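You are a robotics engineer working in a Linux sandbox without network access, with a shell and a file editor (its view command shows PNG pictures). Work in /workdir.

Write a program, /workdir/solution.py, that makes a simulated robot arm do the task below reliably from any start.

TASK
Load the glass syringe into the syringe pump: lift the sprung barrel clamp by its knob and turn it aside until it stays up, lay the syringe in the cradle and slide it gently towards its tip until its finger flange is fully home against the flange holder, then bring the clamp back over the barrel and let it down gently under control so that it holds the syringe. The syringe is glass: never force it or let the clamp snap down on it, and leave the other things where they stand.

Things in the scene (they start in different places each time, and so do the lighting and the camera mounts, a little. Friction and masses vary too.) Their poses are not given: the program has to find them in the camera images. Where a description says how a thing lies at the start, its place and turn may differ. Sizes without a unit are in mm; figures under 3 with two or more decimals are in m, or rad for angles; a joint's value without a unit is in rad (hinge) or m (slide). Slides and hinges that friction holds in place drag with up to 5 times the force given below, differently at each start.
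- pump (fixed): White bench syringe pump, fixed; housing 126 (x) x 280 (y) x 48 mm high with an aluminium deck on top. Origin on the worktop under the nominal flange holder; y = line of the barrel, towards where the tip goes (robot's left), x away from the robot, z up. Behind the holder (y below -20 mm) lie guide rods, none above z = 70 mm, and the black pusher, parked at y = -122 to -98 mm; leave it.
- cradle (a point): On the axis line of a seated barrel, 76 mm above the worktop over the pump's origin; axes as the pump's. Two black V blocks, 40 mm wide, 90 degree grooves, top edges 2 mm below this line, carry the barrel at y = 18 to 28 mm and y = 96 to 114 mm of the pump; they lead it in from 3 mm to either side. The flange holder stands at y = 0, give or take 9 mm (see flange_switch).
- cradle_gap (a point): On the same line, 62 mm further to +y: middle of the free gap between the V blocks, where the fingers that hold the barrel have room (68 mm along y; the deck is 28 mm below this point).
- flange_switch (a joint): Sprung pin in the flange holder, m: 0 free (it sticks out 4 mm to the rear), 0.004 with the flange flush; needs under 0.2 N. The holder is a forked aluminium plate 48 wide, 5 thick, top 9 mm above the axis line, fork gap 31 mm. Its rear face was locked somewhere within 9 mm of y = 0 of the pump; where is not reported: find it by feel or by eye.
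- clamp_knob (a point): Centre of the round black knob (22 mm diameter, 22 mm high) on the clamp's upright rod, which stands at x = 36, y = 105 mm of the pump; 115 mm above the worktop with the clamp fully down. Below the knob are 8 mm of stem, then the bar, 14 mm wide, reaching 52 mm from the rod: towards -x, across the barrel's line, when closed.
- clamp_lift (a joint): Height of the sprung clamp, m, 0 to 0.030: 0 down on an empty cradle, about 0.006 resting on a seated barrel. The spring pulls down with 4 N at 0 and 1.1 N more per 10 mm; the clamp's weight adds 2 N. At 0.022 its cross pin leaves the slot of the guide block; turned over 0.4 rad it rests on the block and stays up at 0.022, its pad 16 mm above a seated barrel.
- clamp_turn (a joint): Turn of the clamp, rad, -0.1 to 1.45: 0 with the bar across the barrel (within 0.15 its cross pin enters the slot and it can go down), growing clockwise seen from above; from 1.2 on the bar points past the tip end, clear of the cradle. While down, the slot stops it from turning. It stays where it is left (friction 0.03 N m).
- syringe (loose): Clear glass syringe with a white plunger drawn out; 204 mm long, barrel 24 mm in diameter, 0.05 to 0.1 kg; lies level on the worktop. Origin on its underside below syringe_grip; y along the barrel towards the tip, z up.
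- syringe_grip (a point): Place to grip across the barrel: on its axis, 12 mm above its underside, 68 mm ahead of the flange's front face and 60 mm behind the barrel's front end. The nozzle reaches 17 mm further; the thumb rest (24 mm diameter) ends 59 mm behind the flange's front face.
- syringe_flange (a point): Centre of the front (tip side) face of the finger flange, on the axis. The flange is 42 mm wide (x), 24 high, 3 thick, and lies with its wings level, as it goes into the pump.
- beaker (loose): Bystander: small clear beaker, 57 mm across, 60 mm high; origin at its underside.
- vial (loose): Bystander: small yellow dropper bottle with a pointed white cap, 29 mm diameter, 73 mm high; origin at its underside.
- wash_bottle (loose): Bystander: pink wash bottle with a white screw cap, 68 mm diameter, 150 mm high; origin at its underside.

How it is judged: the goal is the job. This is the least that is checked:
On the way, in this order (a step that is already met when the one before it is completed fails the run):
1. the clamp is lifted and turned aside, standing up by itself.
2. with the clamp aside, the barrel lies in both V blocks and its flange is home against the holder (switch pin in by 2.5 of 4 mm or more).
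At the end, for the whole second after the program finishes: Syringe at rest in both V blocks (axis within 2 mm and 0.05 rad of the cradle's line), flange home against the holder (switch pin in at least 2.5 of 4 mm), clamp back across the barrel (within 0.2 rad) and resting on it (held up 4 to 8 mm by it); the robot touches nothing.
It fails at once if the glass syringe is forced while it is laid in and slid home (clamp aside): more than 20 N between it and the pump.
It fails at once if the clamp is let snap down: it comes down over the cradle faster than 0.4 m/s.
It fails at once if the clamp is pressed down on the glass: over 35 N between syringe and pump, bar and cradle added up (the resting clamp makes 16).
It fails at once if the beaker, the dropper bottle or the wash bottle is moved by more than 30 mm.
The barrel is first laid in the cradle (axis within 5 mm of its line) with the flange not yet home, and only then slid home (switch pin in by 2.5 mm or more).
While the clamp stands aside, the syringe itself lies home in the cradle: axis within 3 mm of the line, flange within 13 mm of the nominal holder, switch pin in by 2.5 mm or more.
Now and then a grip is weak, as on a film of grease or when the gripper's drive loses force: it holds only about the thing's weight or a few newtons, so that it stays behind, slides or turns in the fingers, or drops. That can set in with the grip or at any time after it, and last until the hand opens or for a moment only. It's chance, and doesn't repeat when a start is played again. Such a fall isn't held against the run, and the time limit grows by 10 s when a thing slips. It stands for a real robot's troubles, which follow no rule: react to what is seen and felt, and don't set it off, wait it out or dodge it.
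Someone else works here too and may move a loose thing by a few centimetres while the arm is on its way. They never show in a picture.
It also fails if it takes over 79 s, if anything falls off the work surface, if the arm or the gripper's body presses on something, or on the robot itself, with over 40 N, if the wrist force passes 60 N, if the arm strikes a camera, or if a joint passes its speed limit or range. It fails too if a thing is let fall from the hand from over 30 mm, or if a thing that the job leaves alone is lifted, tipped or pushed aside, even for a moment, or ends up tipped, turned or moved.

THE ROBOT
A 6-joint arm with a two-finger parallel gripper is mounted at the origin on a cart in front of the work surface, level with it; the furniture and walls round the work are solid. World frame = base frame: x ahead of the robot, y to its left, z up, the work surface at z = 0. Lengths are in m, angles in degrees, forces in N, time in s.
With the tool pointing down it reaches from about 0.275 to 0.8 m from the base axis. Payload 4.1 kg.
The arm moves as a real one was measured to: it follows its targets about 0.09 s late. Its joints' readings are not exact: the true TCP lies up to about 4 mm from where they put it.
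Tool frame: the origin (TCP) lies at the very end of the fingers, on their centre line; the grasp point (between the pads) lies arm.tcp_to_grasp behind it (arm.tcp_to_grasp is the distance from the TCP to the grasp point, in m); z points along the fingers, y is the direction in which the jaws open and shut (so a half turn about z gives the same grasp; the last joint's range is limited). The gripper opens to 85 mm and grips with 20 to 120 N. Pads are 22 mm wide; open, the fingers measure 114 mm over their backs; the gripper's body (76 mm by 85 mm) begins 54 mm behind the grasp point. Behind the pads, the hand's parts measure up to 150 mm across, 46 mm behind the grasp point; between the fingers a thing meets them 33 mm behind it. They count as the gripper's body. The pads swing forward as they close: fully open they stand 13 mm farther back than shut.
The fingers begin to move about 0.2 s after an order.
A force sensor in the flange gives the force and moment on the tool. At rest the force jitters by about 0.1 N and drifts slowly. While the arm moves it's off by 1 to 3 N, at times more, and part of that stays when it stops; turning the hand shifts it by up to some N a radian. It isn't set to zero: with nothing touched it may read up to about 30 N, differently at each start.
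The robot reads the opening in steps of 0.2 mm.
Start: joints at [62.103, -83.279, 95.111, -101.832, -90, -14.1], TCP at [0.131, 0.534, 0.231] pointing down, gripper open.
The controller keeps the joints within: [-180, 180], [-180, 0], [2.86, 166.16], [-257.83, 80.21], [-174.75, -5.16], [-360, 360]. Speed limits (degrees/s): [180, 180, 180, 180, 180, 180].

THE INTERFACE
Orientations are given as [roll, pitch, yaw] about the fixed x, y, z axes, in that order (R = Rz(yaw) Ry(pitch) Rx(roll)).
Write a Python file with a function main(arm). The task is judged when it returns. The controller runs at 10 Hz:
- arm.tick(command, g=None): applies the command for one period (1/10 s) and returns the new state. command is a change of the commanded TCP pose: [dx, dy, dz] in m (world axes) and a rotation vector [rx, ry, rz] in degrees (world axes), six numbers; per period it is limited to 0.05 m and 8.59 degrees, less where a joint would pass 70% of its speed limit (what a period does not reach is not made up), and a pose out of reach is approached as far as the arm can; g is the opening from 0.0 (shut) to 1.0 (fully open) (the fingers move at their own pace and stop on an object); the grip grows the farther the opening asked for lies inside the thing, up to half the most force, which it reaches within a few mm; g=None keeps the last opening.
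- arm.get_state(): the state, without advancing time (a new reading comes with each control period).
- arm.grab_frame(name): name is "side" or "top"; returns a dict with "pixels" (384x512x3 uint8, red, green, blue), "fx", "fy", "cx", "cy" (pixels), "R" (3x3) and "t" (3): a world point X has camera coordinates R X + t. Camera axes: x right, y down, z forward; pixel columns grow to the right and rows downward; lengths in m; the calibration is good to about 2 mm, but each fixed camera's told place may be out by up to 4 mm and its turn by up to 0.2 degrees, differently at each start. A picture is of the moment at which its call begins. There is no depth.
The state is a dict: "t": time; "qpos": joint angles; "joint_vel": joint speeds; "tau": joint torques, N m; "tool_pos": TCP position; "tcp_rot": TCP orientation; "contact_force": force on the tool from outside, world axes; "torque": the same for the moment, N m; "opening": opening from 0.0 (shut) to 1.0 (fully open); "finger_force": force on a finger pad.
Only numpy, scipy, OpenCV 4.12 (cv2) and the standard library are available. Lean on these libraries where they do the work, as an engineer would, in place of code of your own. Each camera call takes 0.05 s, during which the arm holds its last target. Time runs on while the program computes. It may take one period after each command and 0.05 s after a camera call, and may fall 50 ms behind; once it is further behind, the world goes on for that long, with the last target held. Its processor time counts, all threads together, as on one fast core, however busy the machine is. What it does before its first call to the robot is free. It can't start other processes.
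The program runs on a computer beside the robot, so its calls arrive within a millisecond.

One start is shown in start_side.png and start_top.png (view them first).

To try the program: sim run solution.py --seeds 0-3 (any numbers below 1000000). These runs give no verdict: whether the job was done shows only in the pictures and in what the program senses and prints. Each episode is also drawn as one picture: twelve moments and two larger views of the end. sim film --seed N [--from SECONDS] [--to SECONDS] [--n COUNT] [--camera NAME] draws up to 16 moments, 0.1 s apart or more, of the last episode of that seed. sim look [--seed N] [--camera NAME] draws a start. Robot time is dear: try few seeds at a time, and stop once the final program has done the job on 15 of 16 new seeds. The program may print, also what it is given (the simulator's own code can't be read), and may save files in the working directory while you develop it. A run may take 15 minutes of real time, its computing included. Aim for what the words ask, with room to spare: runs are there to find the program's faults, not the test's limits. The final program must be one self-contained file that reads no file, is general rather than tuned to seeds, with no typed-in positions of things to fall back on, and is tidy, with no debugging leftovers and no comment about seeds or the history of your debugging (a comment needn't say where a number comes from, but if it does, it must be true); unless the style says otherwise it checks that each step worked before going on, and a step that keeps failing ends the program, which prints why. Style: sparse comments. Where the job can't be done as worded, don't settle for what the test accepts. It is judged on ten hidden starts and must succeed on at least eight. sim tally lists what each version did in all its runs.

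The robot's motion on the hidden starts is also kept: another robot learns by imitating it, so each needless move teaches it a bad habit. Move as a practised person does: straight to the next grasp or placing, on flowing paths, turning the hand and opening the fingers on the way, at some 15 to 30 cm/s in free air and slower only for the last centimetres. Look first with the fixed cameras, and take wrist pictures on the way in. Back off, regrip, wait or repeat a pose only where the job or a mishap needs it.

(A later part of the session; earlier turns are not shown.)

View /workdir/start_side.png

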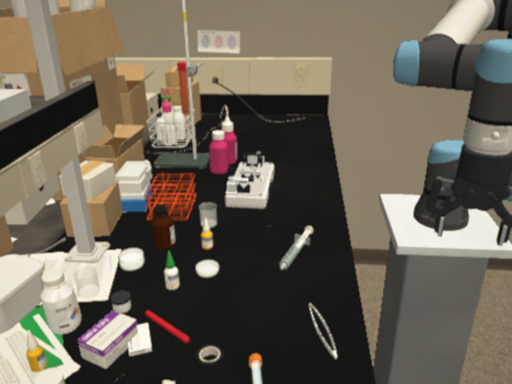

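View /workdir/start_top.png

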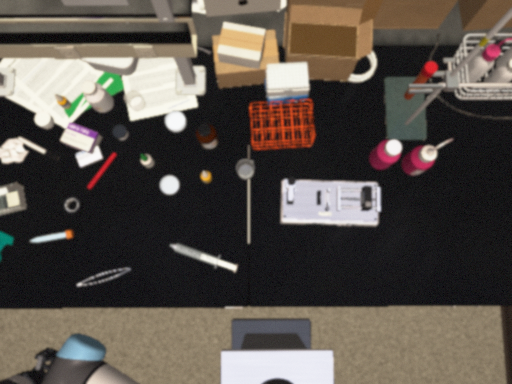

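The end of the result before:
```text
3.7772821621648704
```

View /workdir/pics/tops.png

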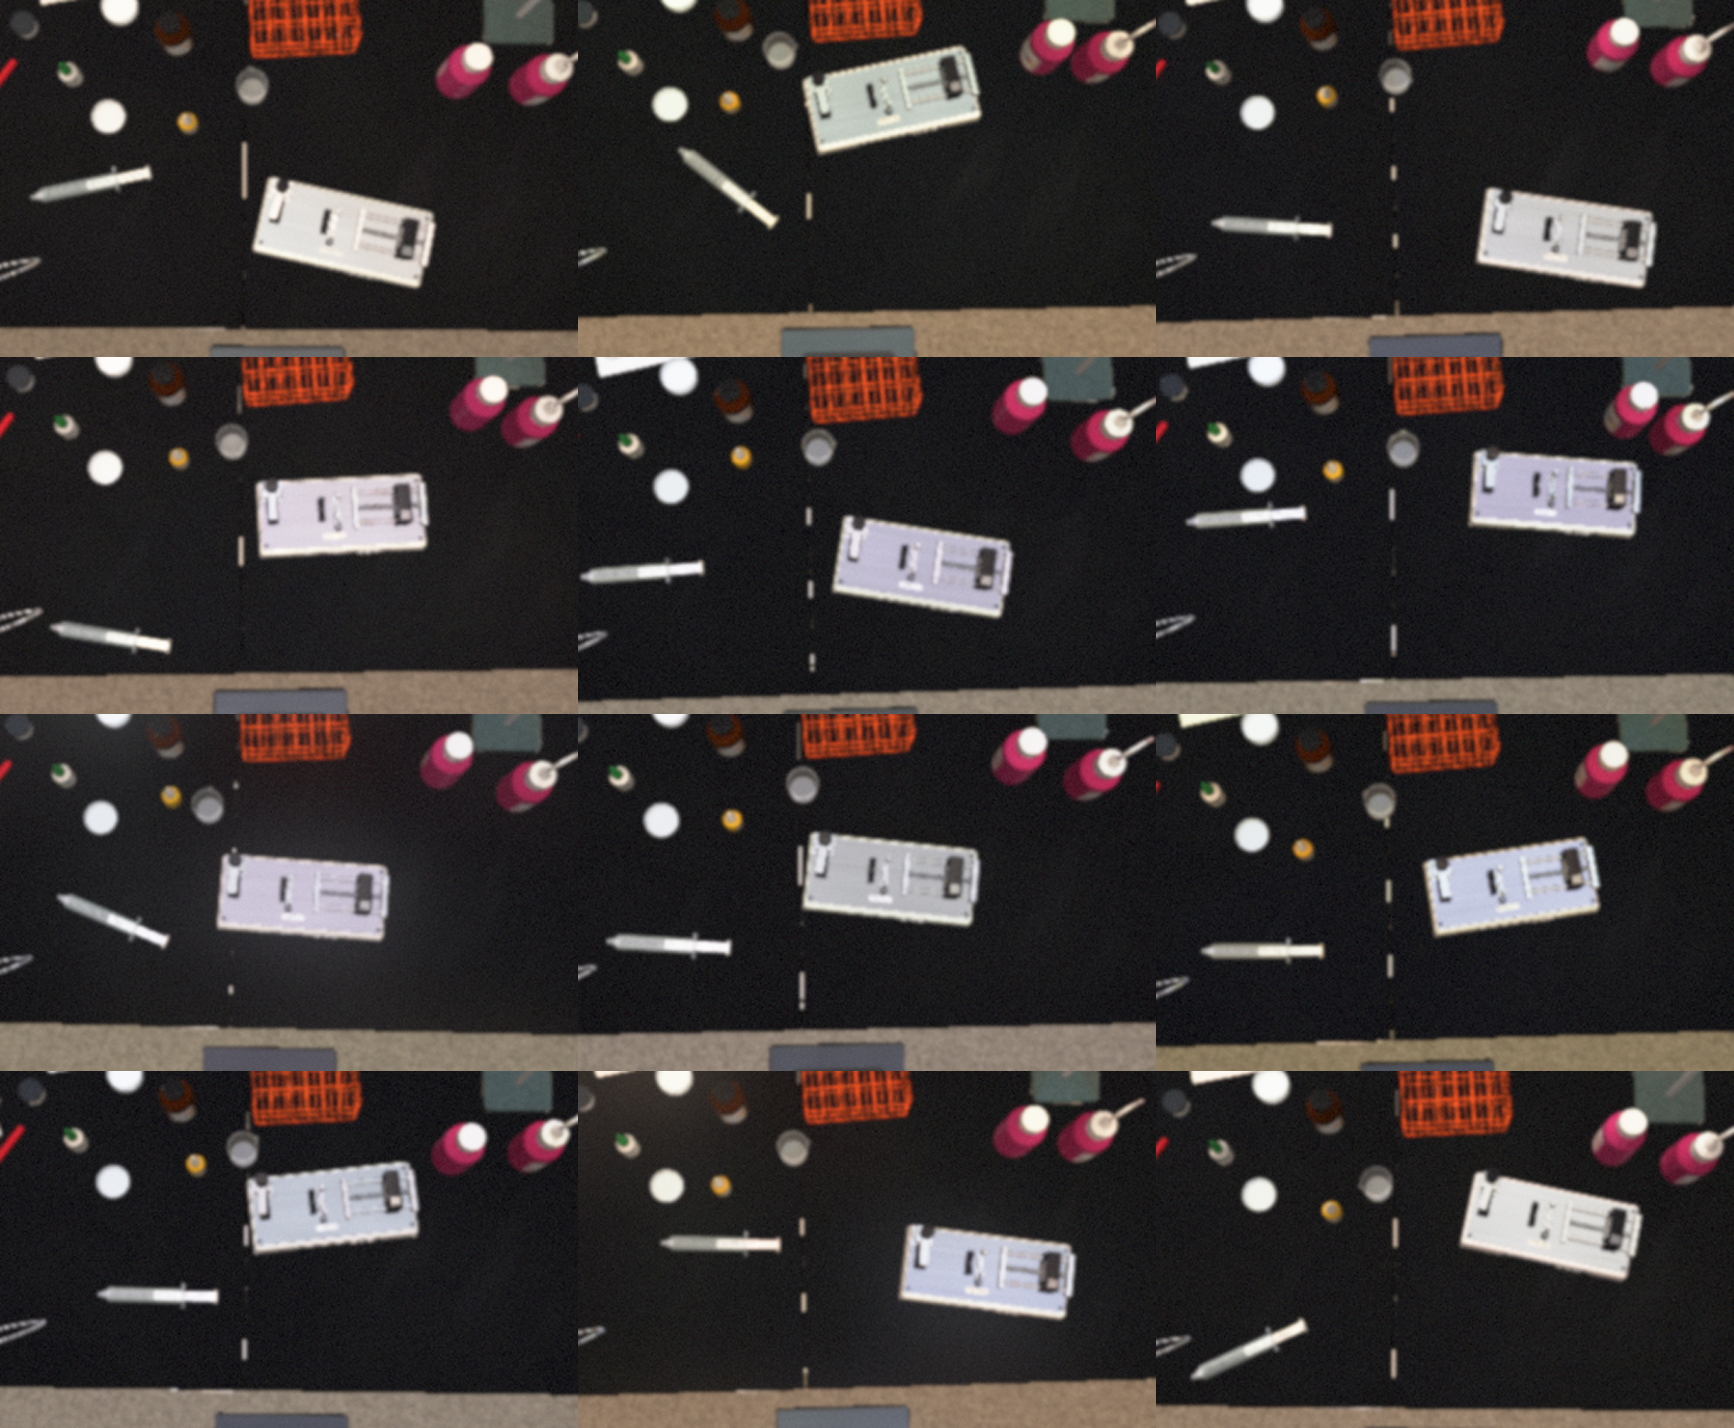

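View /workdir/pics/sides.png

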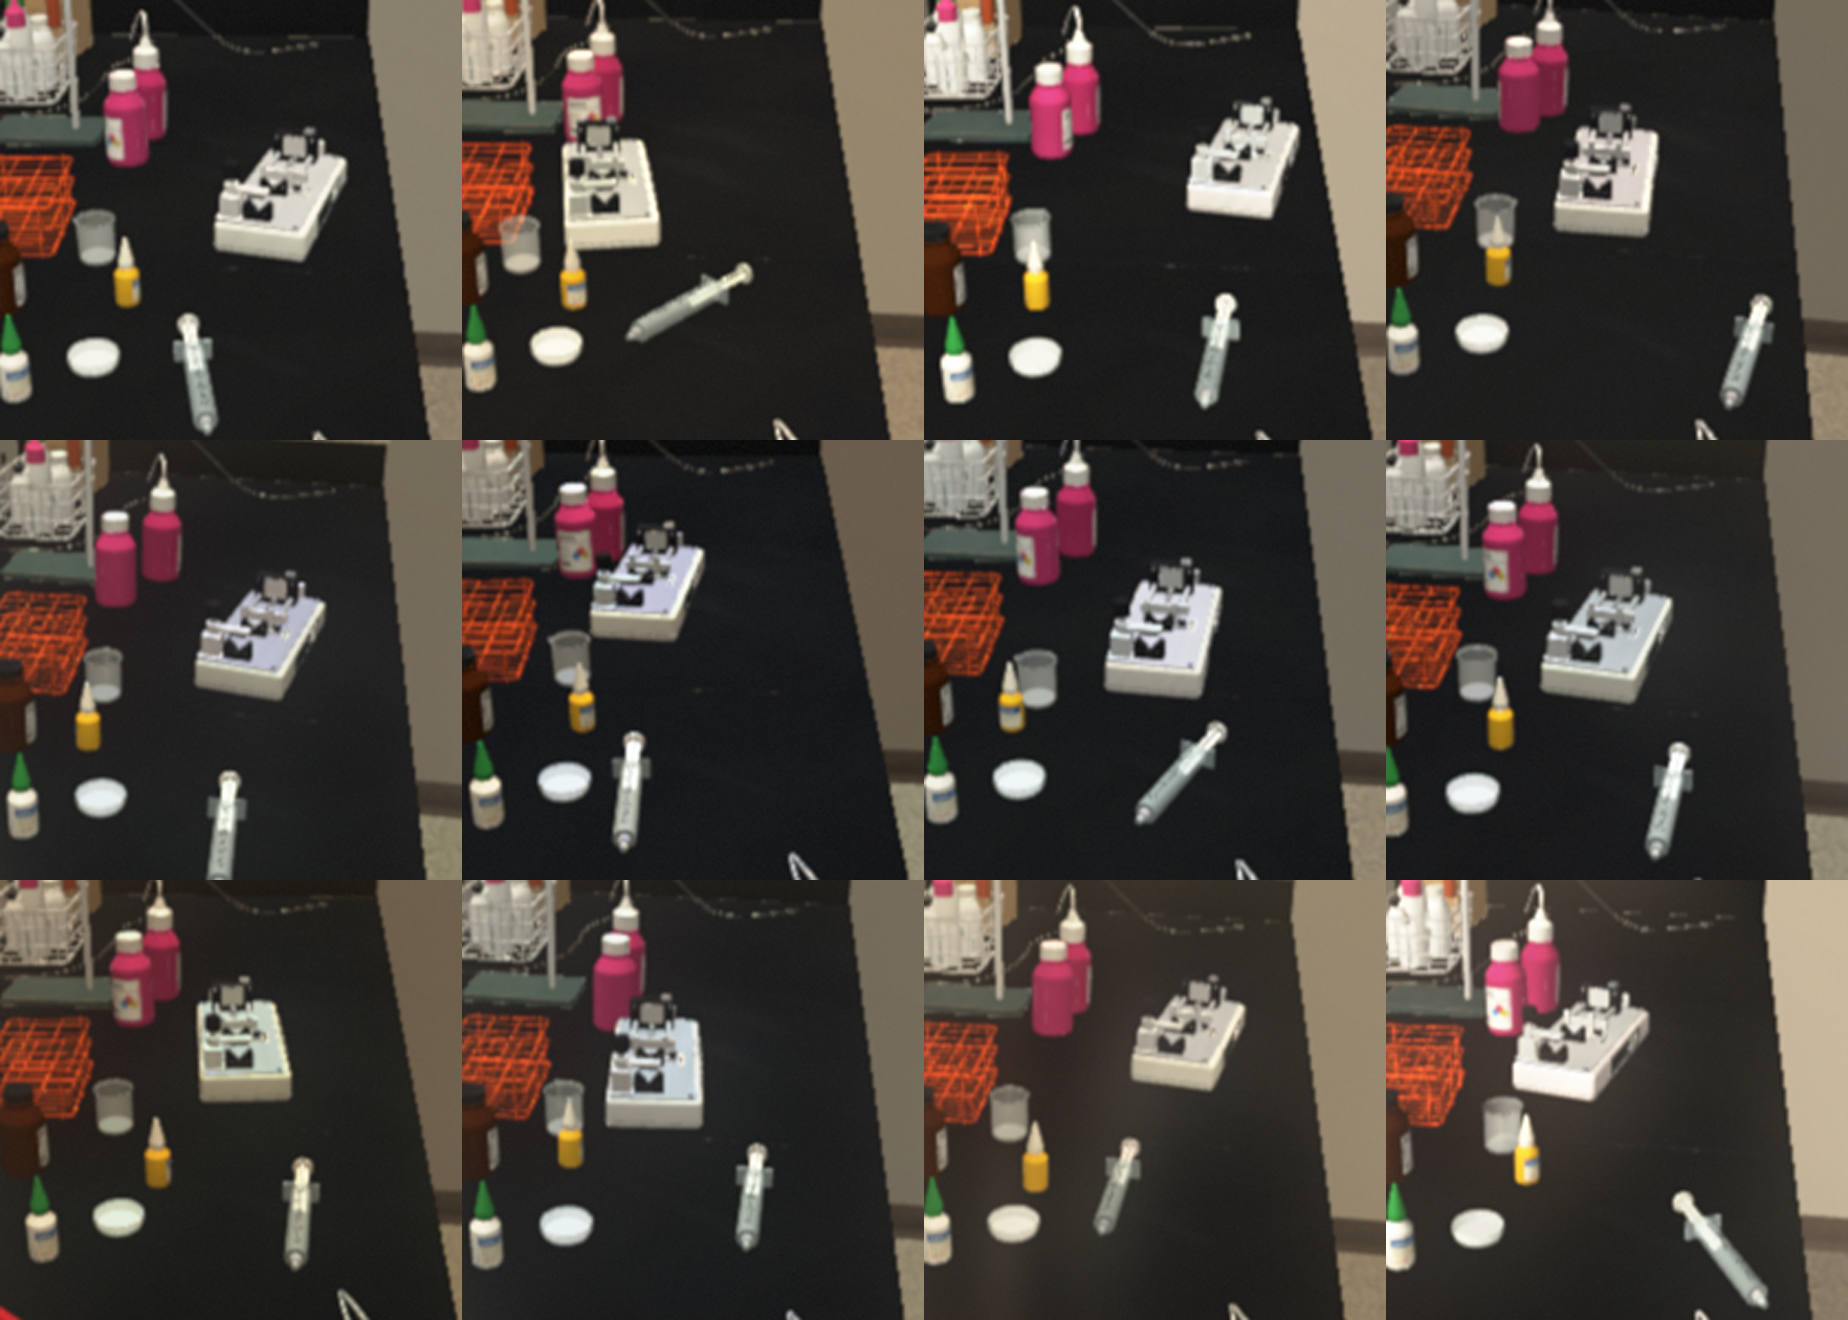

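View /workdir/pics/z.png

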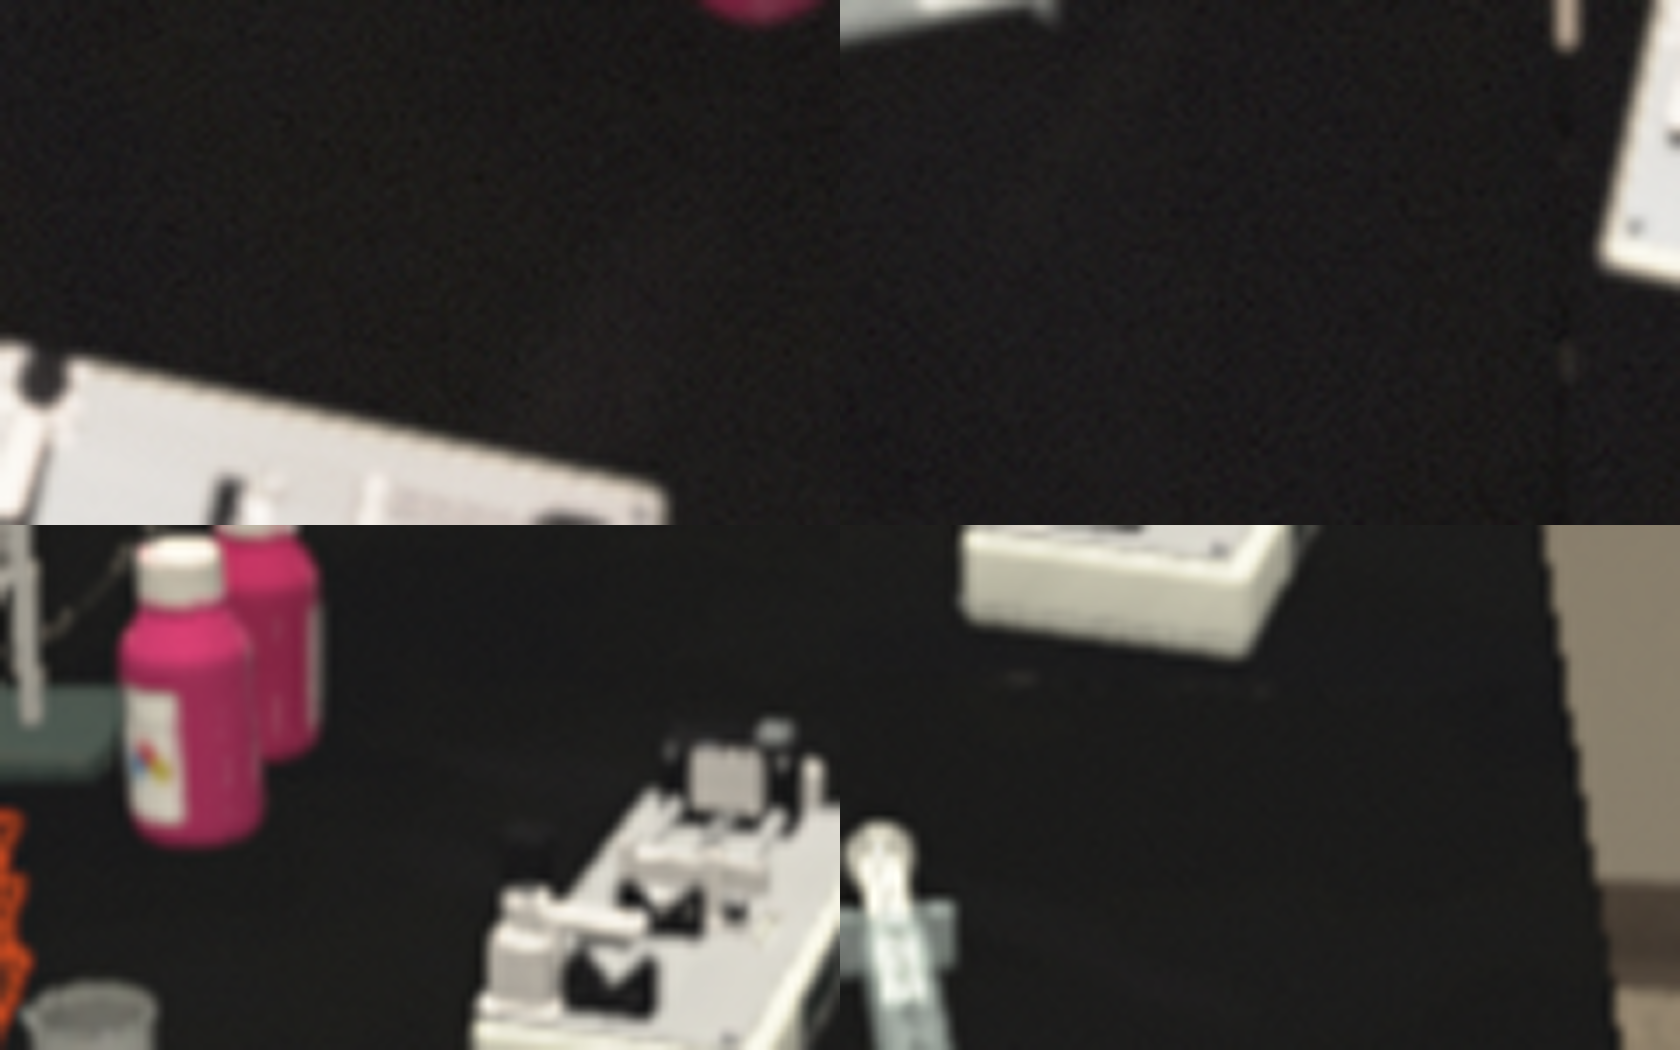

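```bash
cd /workdir; cat > v2.py <<'E'
import pickle,numpy as np,cv2
from scipy import ndimage as ni
F=[pickle.load(open(f'data/f{i}.pkl','rb'))[0] for i in range(12)]
def mos(ims,c): return np.vstack([np.hstack(ims[i:i+c]) for i in range(0,len(ims),c)])
def proj(f,X):
    c=X@np.array(f['R']).T+f['t'];return np.stack([f['fx']*c[...,0]/c[...,2]+f['cx'],f['fy']*c[...,1]/c[...,2]+f['cy']],-1)
def rect(f,im,p,xs,ys,z):
    X,Y=np.meshgrid(xs,ys,indexing='ij');c,s=np.cos(p[2]),np.sin(p[2])
    uv=proj(f,np.stack([p[0]+c*X-s*Y,p[1]+s*X+c*Y,X*0+z],-1)).astype('f4')
    return cv2.remap(im,uv,None,cv2.INTER_CUBIC)
P=[];S=[]
for fr in F:
    f=fr['top'][0];im=np.mean([x['pixels'] for x in fr['top']],0).astype('u1')[...,::-1].copy()
    xs=np.arange(.28,.8,.001);ys=np.arange(-.45,.5,.001)
    for z,out in((.048,P),(.012,S)):
        g=rect(f,im,(0,0,0),xs,ys,z).min(2)
        m=cv2.morphologyEx((g>95).astype('u1'),cv2.MORPH_OPEN,np.ones((9,9)))
        for c in cv2.findContours(m,0,1)[0]:
            (v,u),(w,h),a=cv2.minAreaRect(c)
            if w<h:w,h,a=h,w,a-90
            if (out is P and 260<w<320 and 110<h<150) or (out is S and 170<w<220 and h<45):
                p=(xs[0]+u/1e3,ys[0]+v/1e3,-np.radians(a));print(z,np.round(p,3),round(w),round(h))
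                hw=.08 if out is P else .035
                out.append(rect(f,im,p,np.arange(hw,-hw,-.0005),np.arange(.16,-.16,-.0005),z))
cv2.imwrite('pics/r.png',np.vstack([mos(P[:9],3),mos(S[:9],3)]))
a=np.vstack([np.mean(P,0),np.mean(S,0)]).astype('u1');a=cv2.resize(a,None,fx=2.5,fy=2.5,interpolation=cv2.INTER_CUBIC)
cv2.imwrite('pics/a.png',a)
E
python3 v2.py
```

View /workdir/pics/r.png

View /workdir/pics/a.png

```text
0.048 [ 0.434 -0.088 -0.217] 289 131
0.012 [0.516 0.339 0.192] 204 26
0.048 [ 0.623 -0.061  0.196] 290 132
0.012 [ 0.483  0.221 -0.65 ] 203 31
0.048 [ 0.398 -0.209 -0.182] 292 131
0.012 [ 0.433  0.29  -0.082] 203 25
0.048 [ 0.536 -0.098  0.037] 289 133
0.012 [ 0.336  0.298 -0.164] 206 26
0.048 [ 0.473 -0.105 -0.188] 288 131
0.012 [0.482 0.364 0.03 ] 204 26
0.048 [ 0.581 -0.203 -0.098] 290 134
0.012 [0.557 0.333 0.051] 207 27
0.048 [ 0.493 -0.042 -0.058] 287 132
0.012 [ 0.45   0.284 -0.347] 206 30
0.048 [ 0.517 -0.074 -0.119] 288 133
0.012 [ 0.417  0.298 -0.053] 204 28
0.048 [ 0.523 -0.135  0.123] 291 132
0.012 [ 0.427  0.292 -0.009] 203 24
0.048 [ 0.586 -0.07   0.121] 290 134
0.012 [ 0.436  0.228 -0.   ] 205 27
0.048 [ 0.46  -0.234 -0.158] 292 132
0.012 [ 0.526  0.221 -0.043] 204 25
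0.048 [ 0.568 -0.184 -0.212] 290 133
0.012 [0.36  0.32  0.414] 205 28
```

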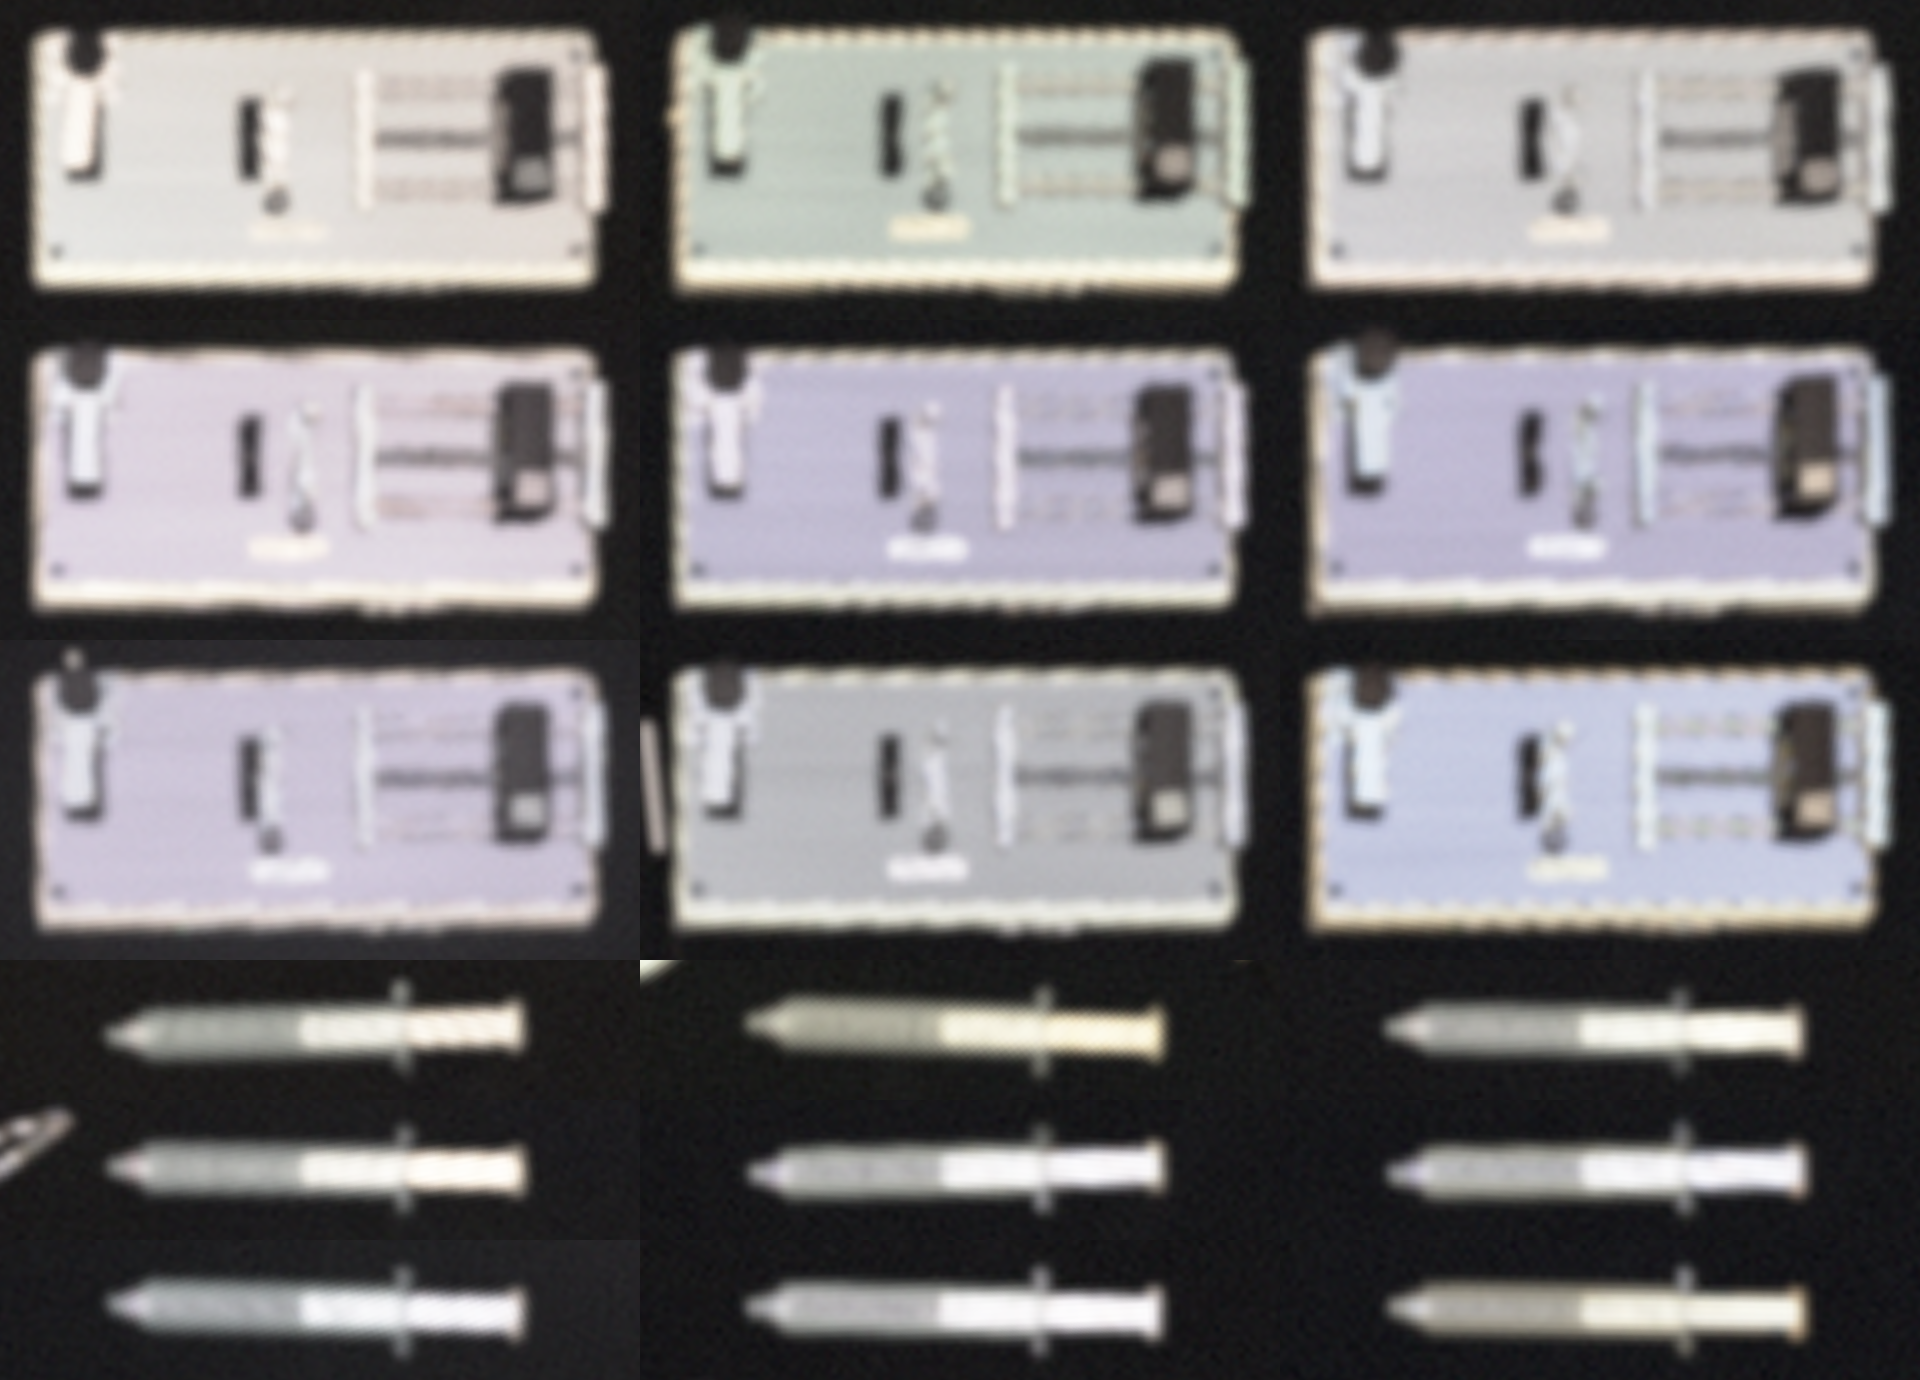

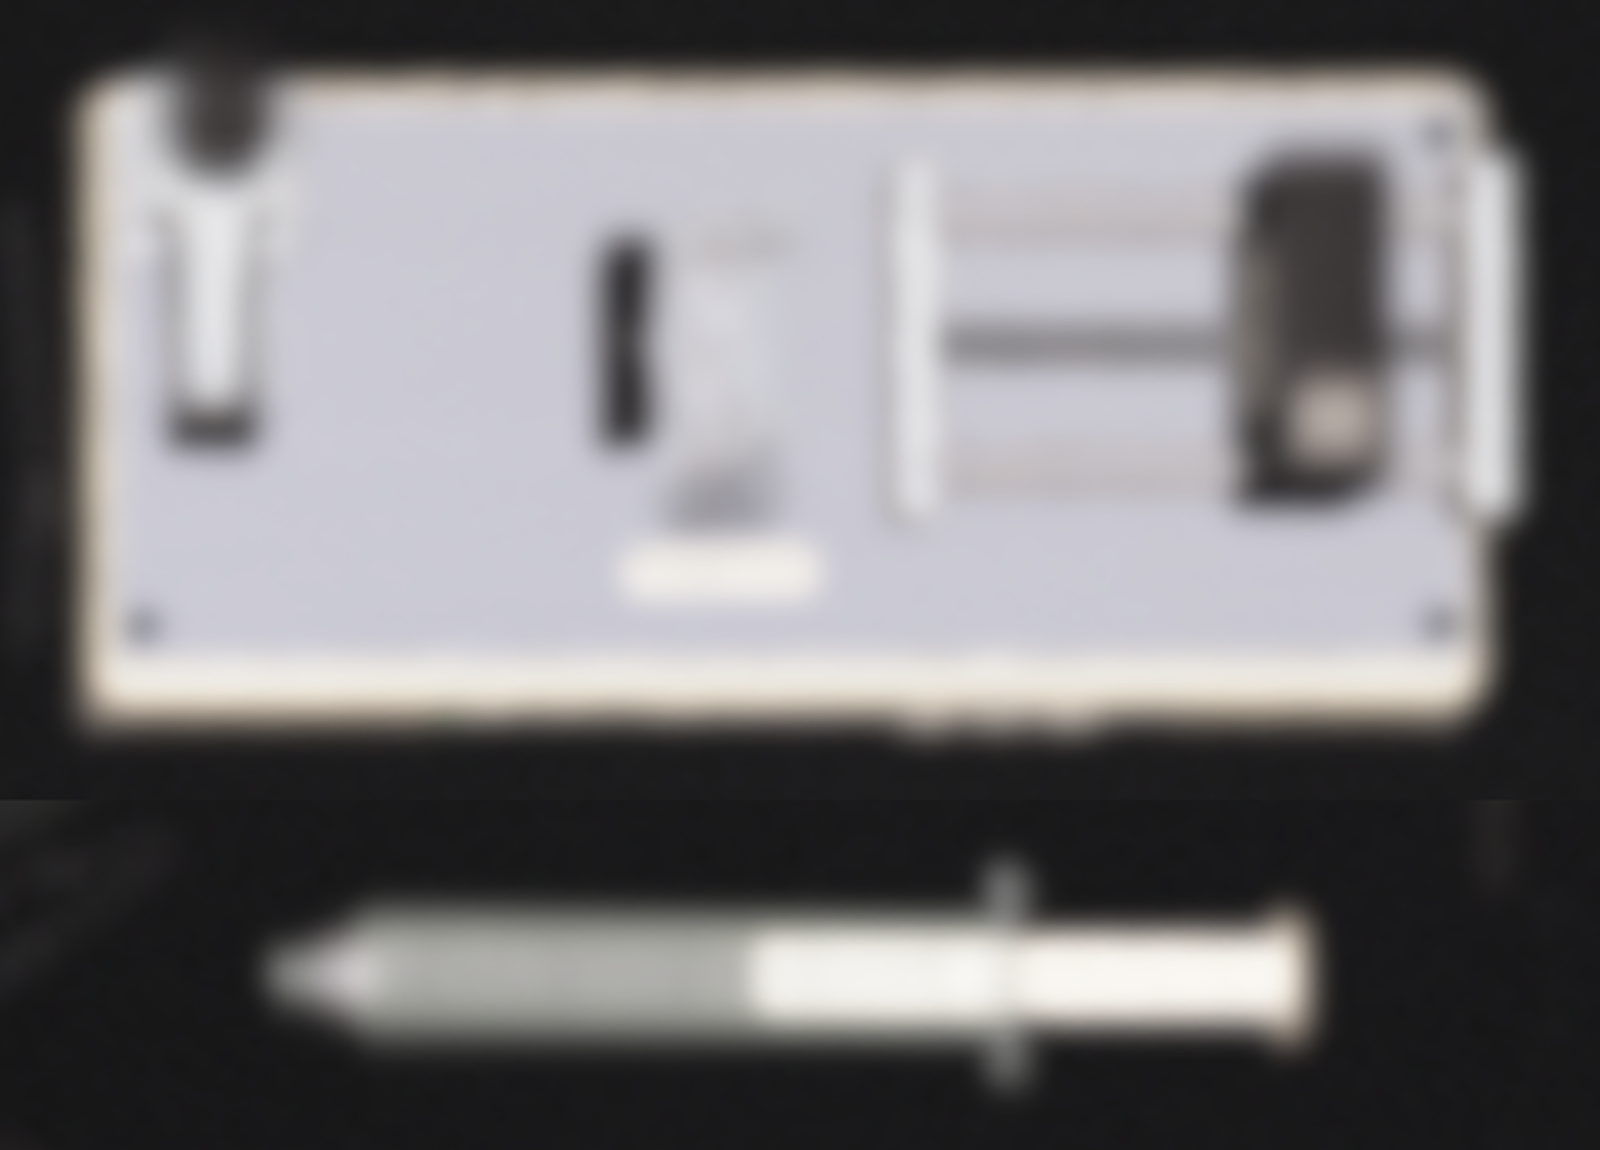

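```bash
cd /workdir; cat > vis.py <<'E'
"""Load a glass syringe into a syringe pump, by eye for the approach and by feel for the fit."""
import cv2
import numpy as np
from scipy.interpolate import BSpline
from scipy.spatial.transform import Rotation

cv2.setNumThreads(1)
MM = 1e-3
UP = np.array([0.0, 0.0, 1.0])


# ---- Shapes. A model lists (convex part, surface) back to front; a pose is x, y, z, yaw, pitch.

def box(x0, x1, y0, y1, z0, z1):
    return MM * np.array([(x, y, z) for x in (x0, x1) for y in (y0, y1) for z in (z0, z1)])


RING = np.linspace(0, 2 * np.pi, 16, endpoint=False)


def post(x, y, r, z0, z1):
    return MM * np.array([(x + r * np.cos(a), y + r * np.sin(a), z) for a in RING for z in (z0, z1)])


def tube(y0, r0, y1, r1):
    return MM * np.array([(r * np.cos(a), y, r * np.sin(a)) for a in RING for y, r in ((y0, r0), (y1, r1))])


def axes(yaw, pitch=0.0):
    return Rotation.from_euler("xz", [pitch, yaw]).as_matrix()


def at(pose, point):
    return pose[:3] + np.asarray(point) @ axes(*pose[3:]).T


KNOB = MM * np.array([36, 105, 115])
SIDE, WHITE, GREY, DARK = range(4)
SHADES = np.float32([0.5, 1.0, 0.7, 0.1])


def pump_model(turn=0.0, lift=0.0, G=(-72,54,-152,128,4,-62,49,-147,123)):
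    rod = KNOB * [1, 1, 0] + lift * UP
    return [(box(*G[:5], 46), SIDE), (box(*G[:4], 46, 46), WHITE),
            (box(*G[5:9], 48, 48), GREY),
            (box(-36, 36, -146, -137, 48, 90), WHITE),
            (box(-3, 3, -137, -39, 56, 60), DARK), (box(-33, 33, -122, -98, 52, 92), DARK),
            (box(-15, 15, -98, -96, 62, 90), SIDE), (box(-26, -12, -118, -104, 96, 98), GREY),
            (box(-36, 36, -39, -32, 48, 66), WHITE),
            (box(-20, 20, 18, 28, 48, 72), DARK), (box(-20, 20, 96, 114, 48, 72), DARK),
            (box(23, 49, 92, 118, 48, 80), GREY),
            (rod + box(-52, 8, -7, 7, 88, 96) @ axes(-turn).T, WHITE),
            (rod + post(0, 0, 11, 104, 126), DARK)]


# Origin at the centre of the flange's front face.
SYRINGE = [(tube(-59, 12, -55, 12), WHITE), (tube(-55, 9.5, -3, 9.5), WHITE),
           (box(-21, 21, -3, 0, -12, 12), SIDE), (tube(0, 12, 128, 12), GREY),
           (tube(-3, 9, 49, 9), WHITE), (tube(128, 10, 145, 3), GREY)]


# ---- Vision

class View:
    FINE = 4

    def __init__(self, frames):
        f = frames[0]
        self.grey = np.mean([g["pixels"][..., 1] for g in frames], axis=0, dtype=np.float32)
        self.R, self.t = np.array(f["R"]), np.array(f["t"])
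        self.focal, self.centre = np.array([f["fx"], f["fy"]]), np.array([f["cx"], f["cy"]])

    def project(self, points):
        c = points @ self.R.T + self.t
        return self.focal * c[..., :2] / c[..., 2:] + self.centre

    def on_plane(self, pixel, z):
        eye = -self.R.T @ self.t
        ray = self.R.T @ np.append((pixel - self.centre) / self.focal, 1)
        return eye + ray * (z - eye[2]) / ray[2]

    def window(self, points, margin):
        uv, size = self.project(points), np.array(self.grey.shape[::-1])
        lo = np.clip(uv.min(0) - margin, 0, size - 2).astype(int)
        return lo, np.clip(uv.max(0) + margin + 2, lo + 2, size).astype(int)

    def around(self, model, pose, margin):
        return self.window(at(pose, np.vstack([part for part, _ in model])), margin)

    def crop(self, lo, hi):
        return self.grey[lo[1]:hi[1], lo[0]:hi[0]]

    def render(self, model, pose, lo, hi):
        """Share of each pixel that each kind of surface covers."""
        w, h = hi - lo
        image = np.zeros((h * self.FINE, w * self.FINE, 4), np.uint8)
        turn = axes(*pose[3:]).T
        for part, surface in model:
            uv = (self.project(pose[:3] + part @ turn) - lo + 0.5) * self.FINE - 0.5
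            hull = cv2.convexHull(np.round(uv * 16).astype(np.int32))
            cv2.fillConvexPoly(image, hull, [255 * (k == surface) for k in range(4)], shift=4)
        image = cv2.resize(image, (w, h), interpolation=cv2.INTER_AREA)
        return cv2.GaussianBlur(image.astype(np.float32) / 255, (0, 0), 0.9)

    def search(self, model, pose, yaws, window):
        """Best match, anywhere in the window, of the model at the given height and one of the yaws."""
        best, found = -1.0, pose
        area = self.crop(*window)
        for yaw in yaws:
            trial = np.r_[pose[:3], yaw, pose[4]]
            lo, hi = self.around(model, trial, 3)
            if np.any(hi - lo > area.shape[::-1]):
                continue
            cover = self.render(model, trial, lo, hi)
            near = cv2.dilate((cover.sum(2) > 0.2).astype(np.uint8), np.ones((7, 7), np.uint8))
            match = cv2.matchTemplate(area, cover @ SHADES, cv2.TM_CCOEFF_NORMED, mask=near)
            _, score, _, corner = cv2.minMaxLoc(np.nan_to_num(match, posinf=0, neginf=0))
            if score > best:
                pixel = self.project(pose[:3]) + window[0] + corner - lo
                best, found = score, np.r_[self.on_plane(pixel, pose[2]), trial[3:]]
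        return found

    def fit(self, model, pose, steps, rounds=6):
        """Robust Gauss-Newton fit along the given small pose steps; returns pose and correlation."""
        lo, hi = self.around(model, pose, 5)
        near = cv2.dilate(self.render(model, pose, lo, hi).sum(2), np.ones((7, 7), np.uint8)) > 0.2
        if near.sum() < 50:
            return pose, 0.0
        seen = self.crop(lo, hi)[near]
        weight = np.ones(len(seen))

        def cover(p):
            return np.c_[self.render(model, p, lo, hi)[near], np.ones(len(seen))]

        def solve(a, b):
            return np.linalg.lstsq(a * weight[:, None], b * weight, rcond=None)[0]

        for _ in range(rounds):
            here = cover(pose)
            shades = solve(here, seen)
            error = seen - here @ shades
            weight = 1 / np.hypot(1, error / 25)
            slopes = np.array([(cover(pose + s) - cover(pose - s)) @ shades / 2 for s in steps]).T
            change = np.clip(solve(slopes, error), -4, 4)
            pose = pose + change @ steps
            if np.abs(change).max() < 0.1:
                break
        return pose, np.corrcoef(cover(pose)[:, :4] @ SHADES, seen)[0, 1]


FLAT_STEPS = np.array([[MM, 0, 0, 0, 0], [0, MM, 0, 0, 0], [0, 0, 0, 0.012, 0]])
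REACH = box(250, 800, -550, 600, 0, 0)
E
cat > t1.py <<'E'
from vis import *
import pickle,time
np.set_printoptions(precision=1,suppress=True,linewidth=200)
F=[pickle.load(open(f'data/f{i}.pkl','rb'))[0] for i in range(12)]
U=np.array([1e3,1e3,1e3,57.3,57.3]);out=[];ims=[]
for fr in F:
    top,side=View(fr['top']),View(fr['side']);row=[]
    for m,z,yaws in((pump_model(),0,np.radians(np.arange(-48,49,8))),(SYRINGE,.012,np.radians(np.arange(-180,180,10)))):
        t=time.process_time()
        p0=top.search(m,np.r_[.5,0,z,0,0],yaws,top.window(REACH,0));t1=time.process_time()
        p,s=top.fit(m,p0,FLAT_STEPS,12);t2=time.process_time()
        q,s2=side.fit(m,p,FLAT_STEPS,12)
        print(p*U,(p0-p)*U,'side-top',(q-p)*U,'%.2f %.2f  t %.2f %.2f'%(s,s2,t1-t,t2-t1))
        if z==0: out.append((p,q))
        for v,pp in((top,p),(side,q)):
            lo,hi=v.around(m,pp,5)
            row.append(cv2.resize(np.vstack([v.crop(lo,hi),25+220*v.render(m,pp,lo,hi)@SHADES]),(450,500),interpolation=cv2.INTER_CUBIC))
    ims.append(np.hstack(row))
pickle.dump(out,open('data/pp.pkl','wb'));cv2.imwrite('pics/r.png',np.vstack(ims[:3]))
E
OPENBLAS_NUM_THREADS=1 python3 t1.py
```

View /workdir/pics/r.png

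```text
[446.5 -76.4   0.  -12.4   0. ] [-1.5 -4.9  0.  -3.6  0. ] side-top [-3.2  9.1  0.   0.6  0. ] 0.95 0.86  t 0.27 0.11
[524.1 299.7  12.   12.3   0. ] [-2.   2.2  0.  -2.3  0. ] side-top [-5.5  7.8  0.   0.4  0. ] 0.99 0.97  t 0.75 0.02
[631.5 -46.1   0.   11.1   0. ] [ 6.9 -1.3  0.  -3.1  0. ] side-top [  3.  -10.7   0.    0.2   0. ] 0.96 0.82  t 0.26 0.10
[457.6 189.2  12.  -39.2   0. ] [-0.4 -1.   0.  -0.8  0. ] side-top [ 1.8 -8.9  0.  -0.   0. ] 0.99 0.96  t 0.75 0.02
[ 409.8 -197.     0.   -10.4    0. ] [-4.7 -9.2  0.   2.4  0. ] side-top [ 3.3 12.2  0.   0.8  0. ] 0.95 0.83  t 0.22 0.09
[429.4 250.3  12.   -5.3   0. ] [-1.6 -1.6  0.  -4.7  0. ] side-top [1.3 9.2 0.  0.1 0. ] 0.99 0.97  t 0.75 0.02
[545.4 -83.7   0.    2.1   0. ] [ 1.2 -3.3  0.  -2.1  0. ] side-top [ 0.  -8.5  0.  -0.3  0. ] 0.95 0.86  t 0.22 0.06
[329.5 257.8  12.   -9.9   0. ] [-0.6 -0.1  0.  -0.1  0. ] side-top [-0.5 -3.3  0.  -0.3  0. ] 0.99 0.97  t 0.74 0.02
[486.1 -94.2   0.  -10.9   0. ] [-0.8 -4.2  0.   2.9  0. ] side-top [ 6.4 -5.9  0.   0.5  0. ] 0.96 0.87  t 0.26 0.07
[483.8 324.   12.    2.7   0. ] [ 0.1 -1.3  0.  -2.7  0. ] side-top [ 4.4 -6.   0.   0.4  0. ] 1.00 0.97  t 0.85 0.02
[ 594.  -189.7    0.    -5.7    0. ] [ 5.2 -8.4  0.  -2.3  0. ] side-top [1.  1.  0.  0.4 0. ] 0.96 0.86  t 0.22 0.13
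[558.8 291.9  12.    3.4   0. ] [-2.6  0.9  0.  -3.4  0. ] side-top [-0.5 -0.9  0.   0.2  0. ] 1.00 0.97  t 0.73 0.02
[503.9 -29.4   0.   -3.1   0. ] [-0.2 -0.3  0.   3.1  0. ] side-top [-0.8 -1.6  0.  -0.2  0. ] 0.95 0.87  t 0.23 0.06
[435.6 246.6  12.  -21.4   0. ] [-0.3 -1.7  0.   1.4  0. ] side-top [ 0.1 -0.3  0.  -0.5  0. ] 0.99 0.97  t 0.74 0.03
[529.7 -61.2   0.   -6.9   0. ] [ 1.7 -3.7  0.  -1.1  0. ] side-top [0.3 2.1 0.  0.1 0. ] 0.96 0.87  t 0.25 0.08
[413.7 258.   12.   -4.    0. ] [1. 0. 0. 4. 0.] side-top [ 1.2  2.4  0.  -0.2  0. ] 1.00 0.97  t 0.83 0.03
[ 531.7 -120.2    0.     7.1    0. ] [ 0.9 -5.8  0.   0.9  0. ] side-top [ 0.  -4.3  0.   0.2  0. ] 0.95 0.88  t 0.26 0.08
[426.3 251.4  12.   -1.3   0. ] [1.4 0.7 0.  1.3 0. ] side-top [-0.5 -4.1  0.  -0.   0. ] 0.99 0.96  t 0.84 0.03
[595.9 -55.    0.    6.8   0. ] [ 4.3 -1.5  0.   1.2  0. ] side-top [-2.2  8.3  0.   0.4  0. ] 0.95 0.85  t 0.24 0.11
[434.7 188.1  12.   -0.9   0. ] [ 1.4 -0.7  0.   0.9  0. ] side-top [-2.1  5.1  0.   0.3  0. ] 1.00 0.96  t 0.73 0.02
[ 472.8 -221.7    0.    -9.     0. ] [ -0.2 -10.3   0.    1.    0. ] side-top [1.1 4.5 0.  0.5 0. ] 0.95 0.87  t 0.25 0.10
[523.9 180.3  12.   -2.6   0. ] [ 1.9 -0.4  0.   2.6  0. ] side-top [-0.4  5.   0.  -0.   0. ] 0.99 0.96  t 0.76 0.02
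[ 581.9 -173.2    0.   -12.     0. ] [ 5.5 -8.8  0.  -4.   0. ] side-top [16.3 -6.8  0.  -0.2  0. ] 0.93 0.81  t 0.25 0.11
[376.5 282.8  12.   25.3   0. ] [ 3.4 -1.1  0.   4.7  0. ] side-top [12.4 -3.   0.   0.7  0. ] 0.99 0.97  t 0.81 0.03
[ WARN:0@16.954] global loadsave.cpp:1063 imwrite_ Unsupported depth image for selected encoder is fallbacked to CV_8U.
```

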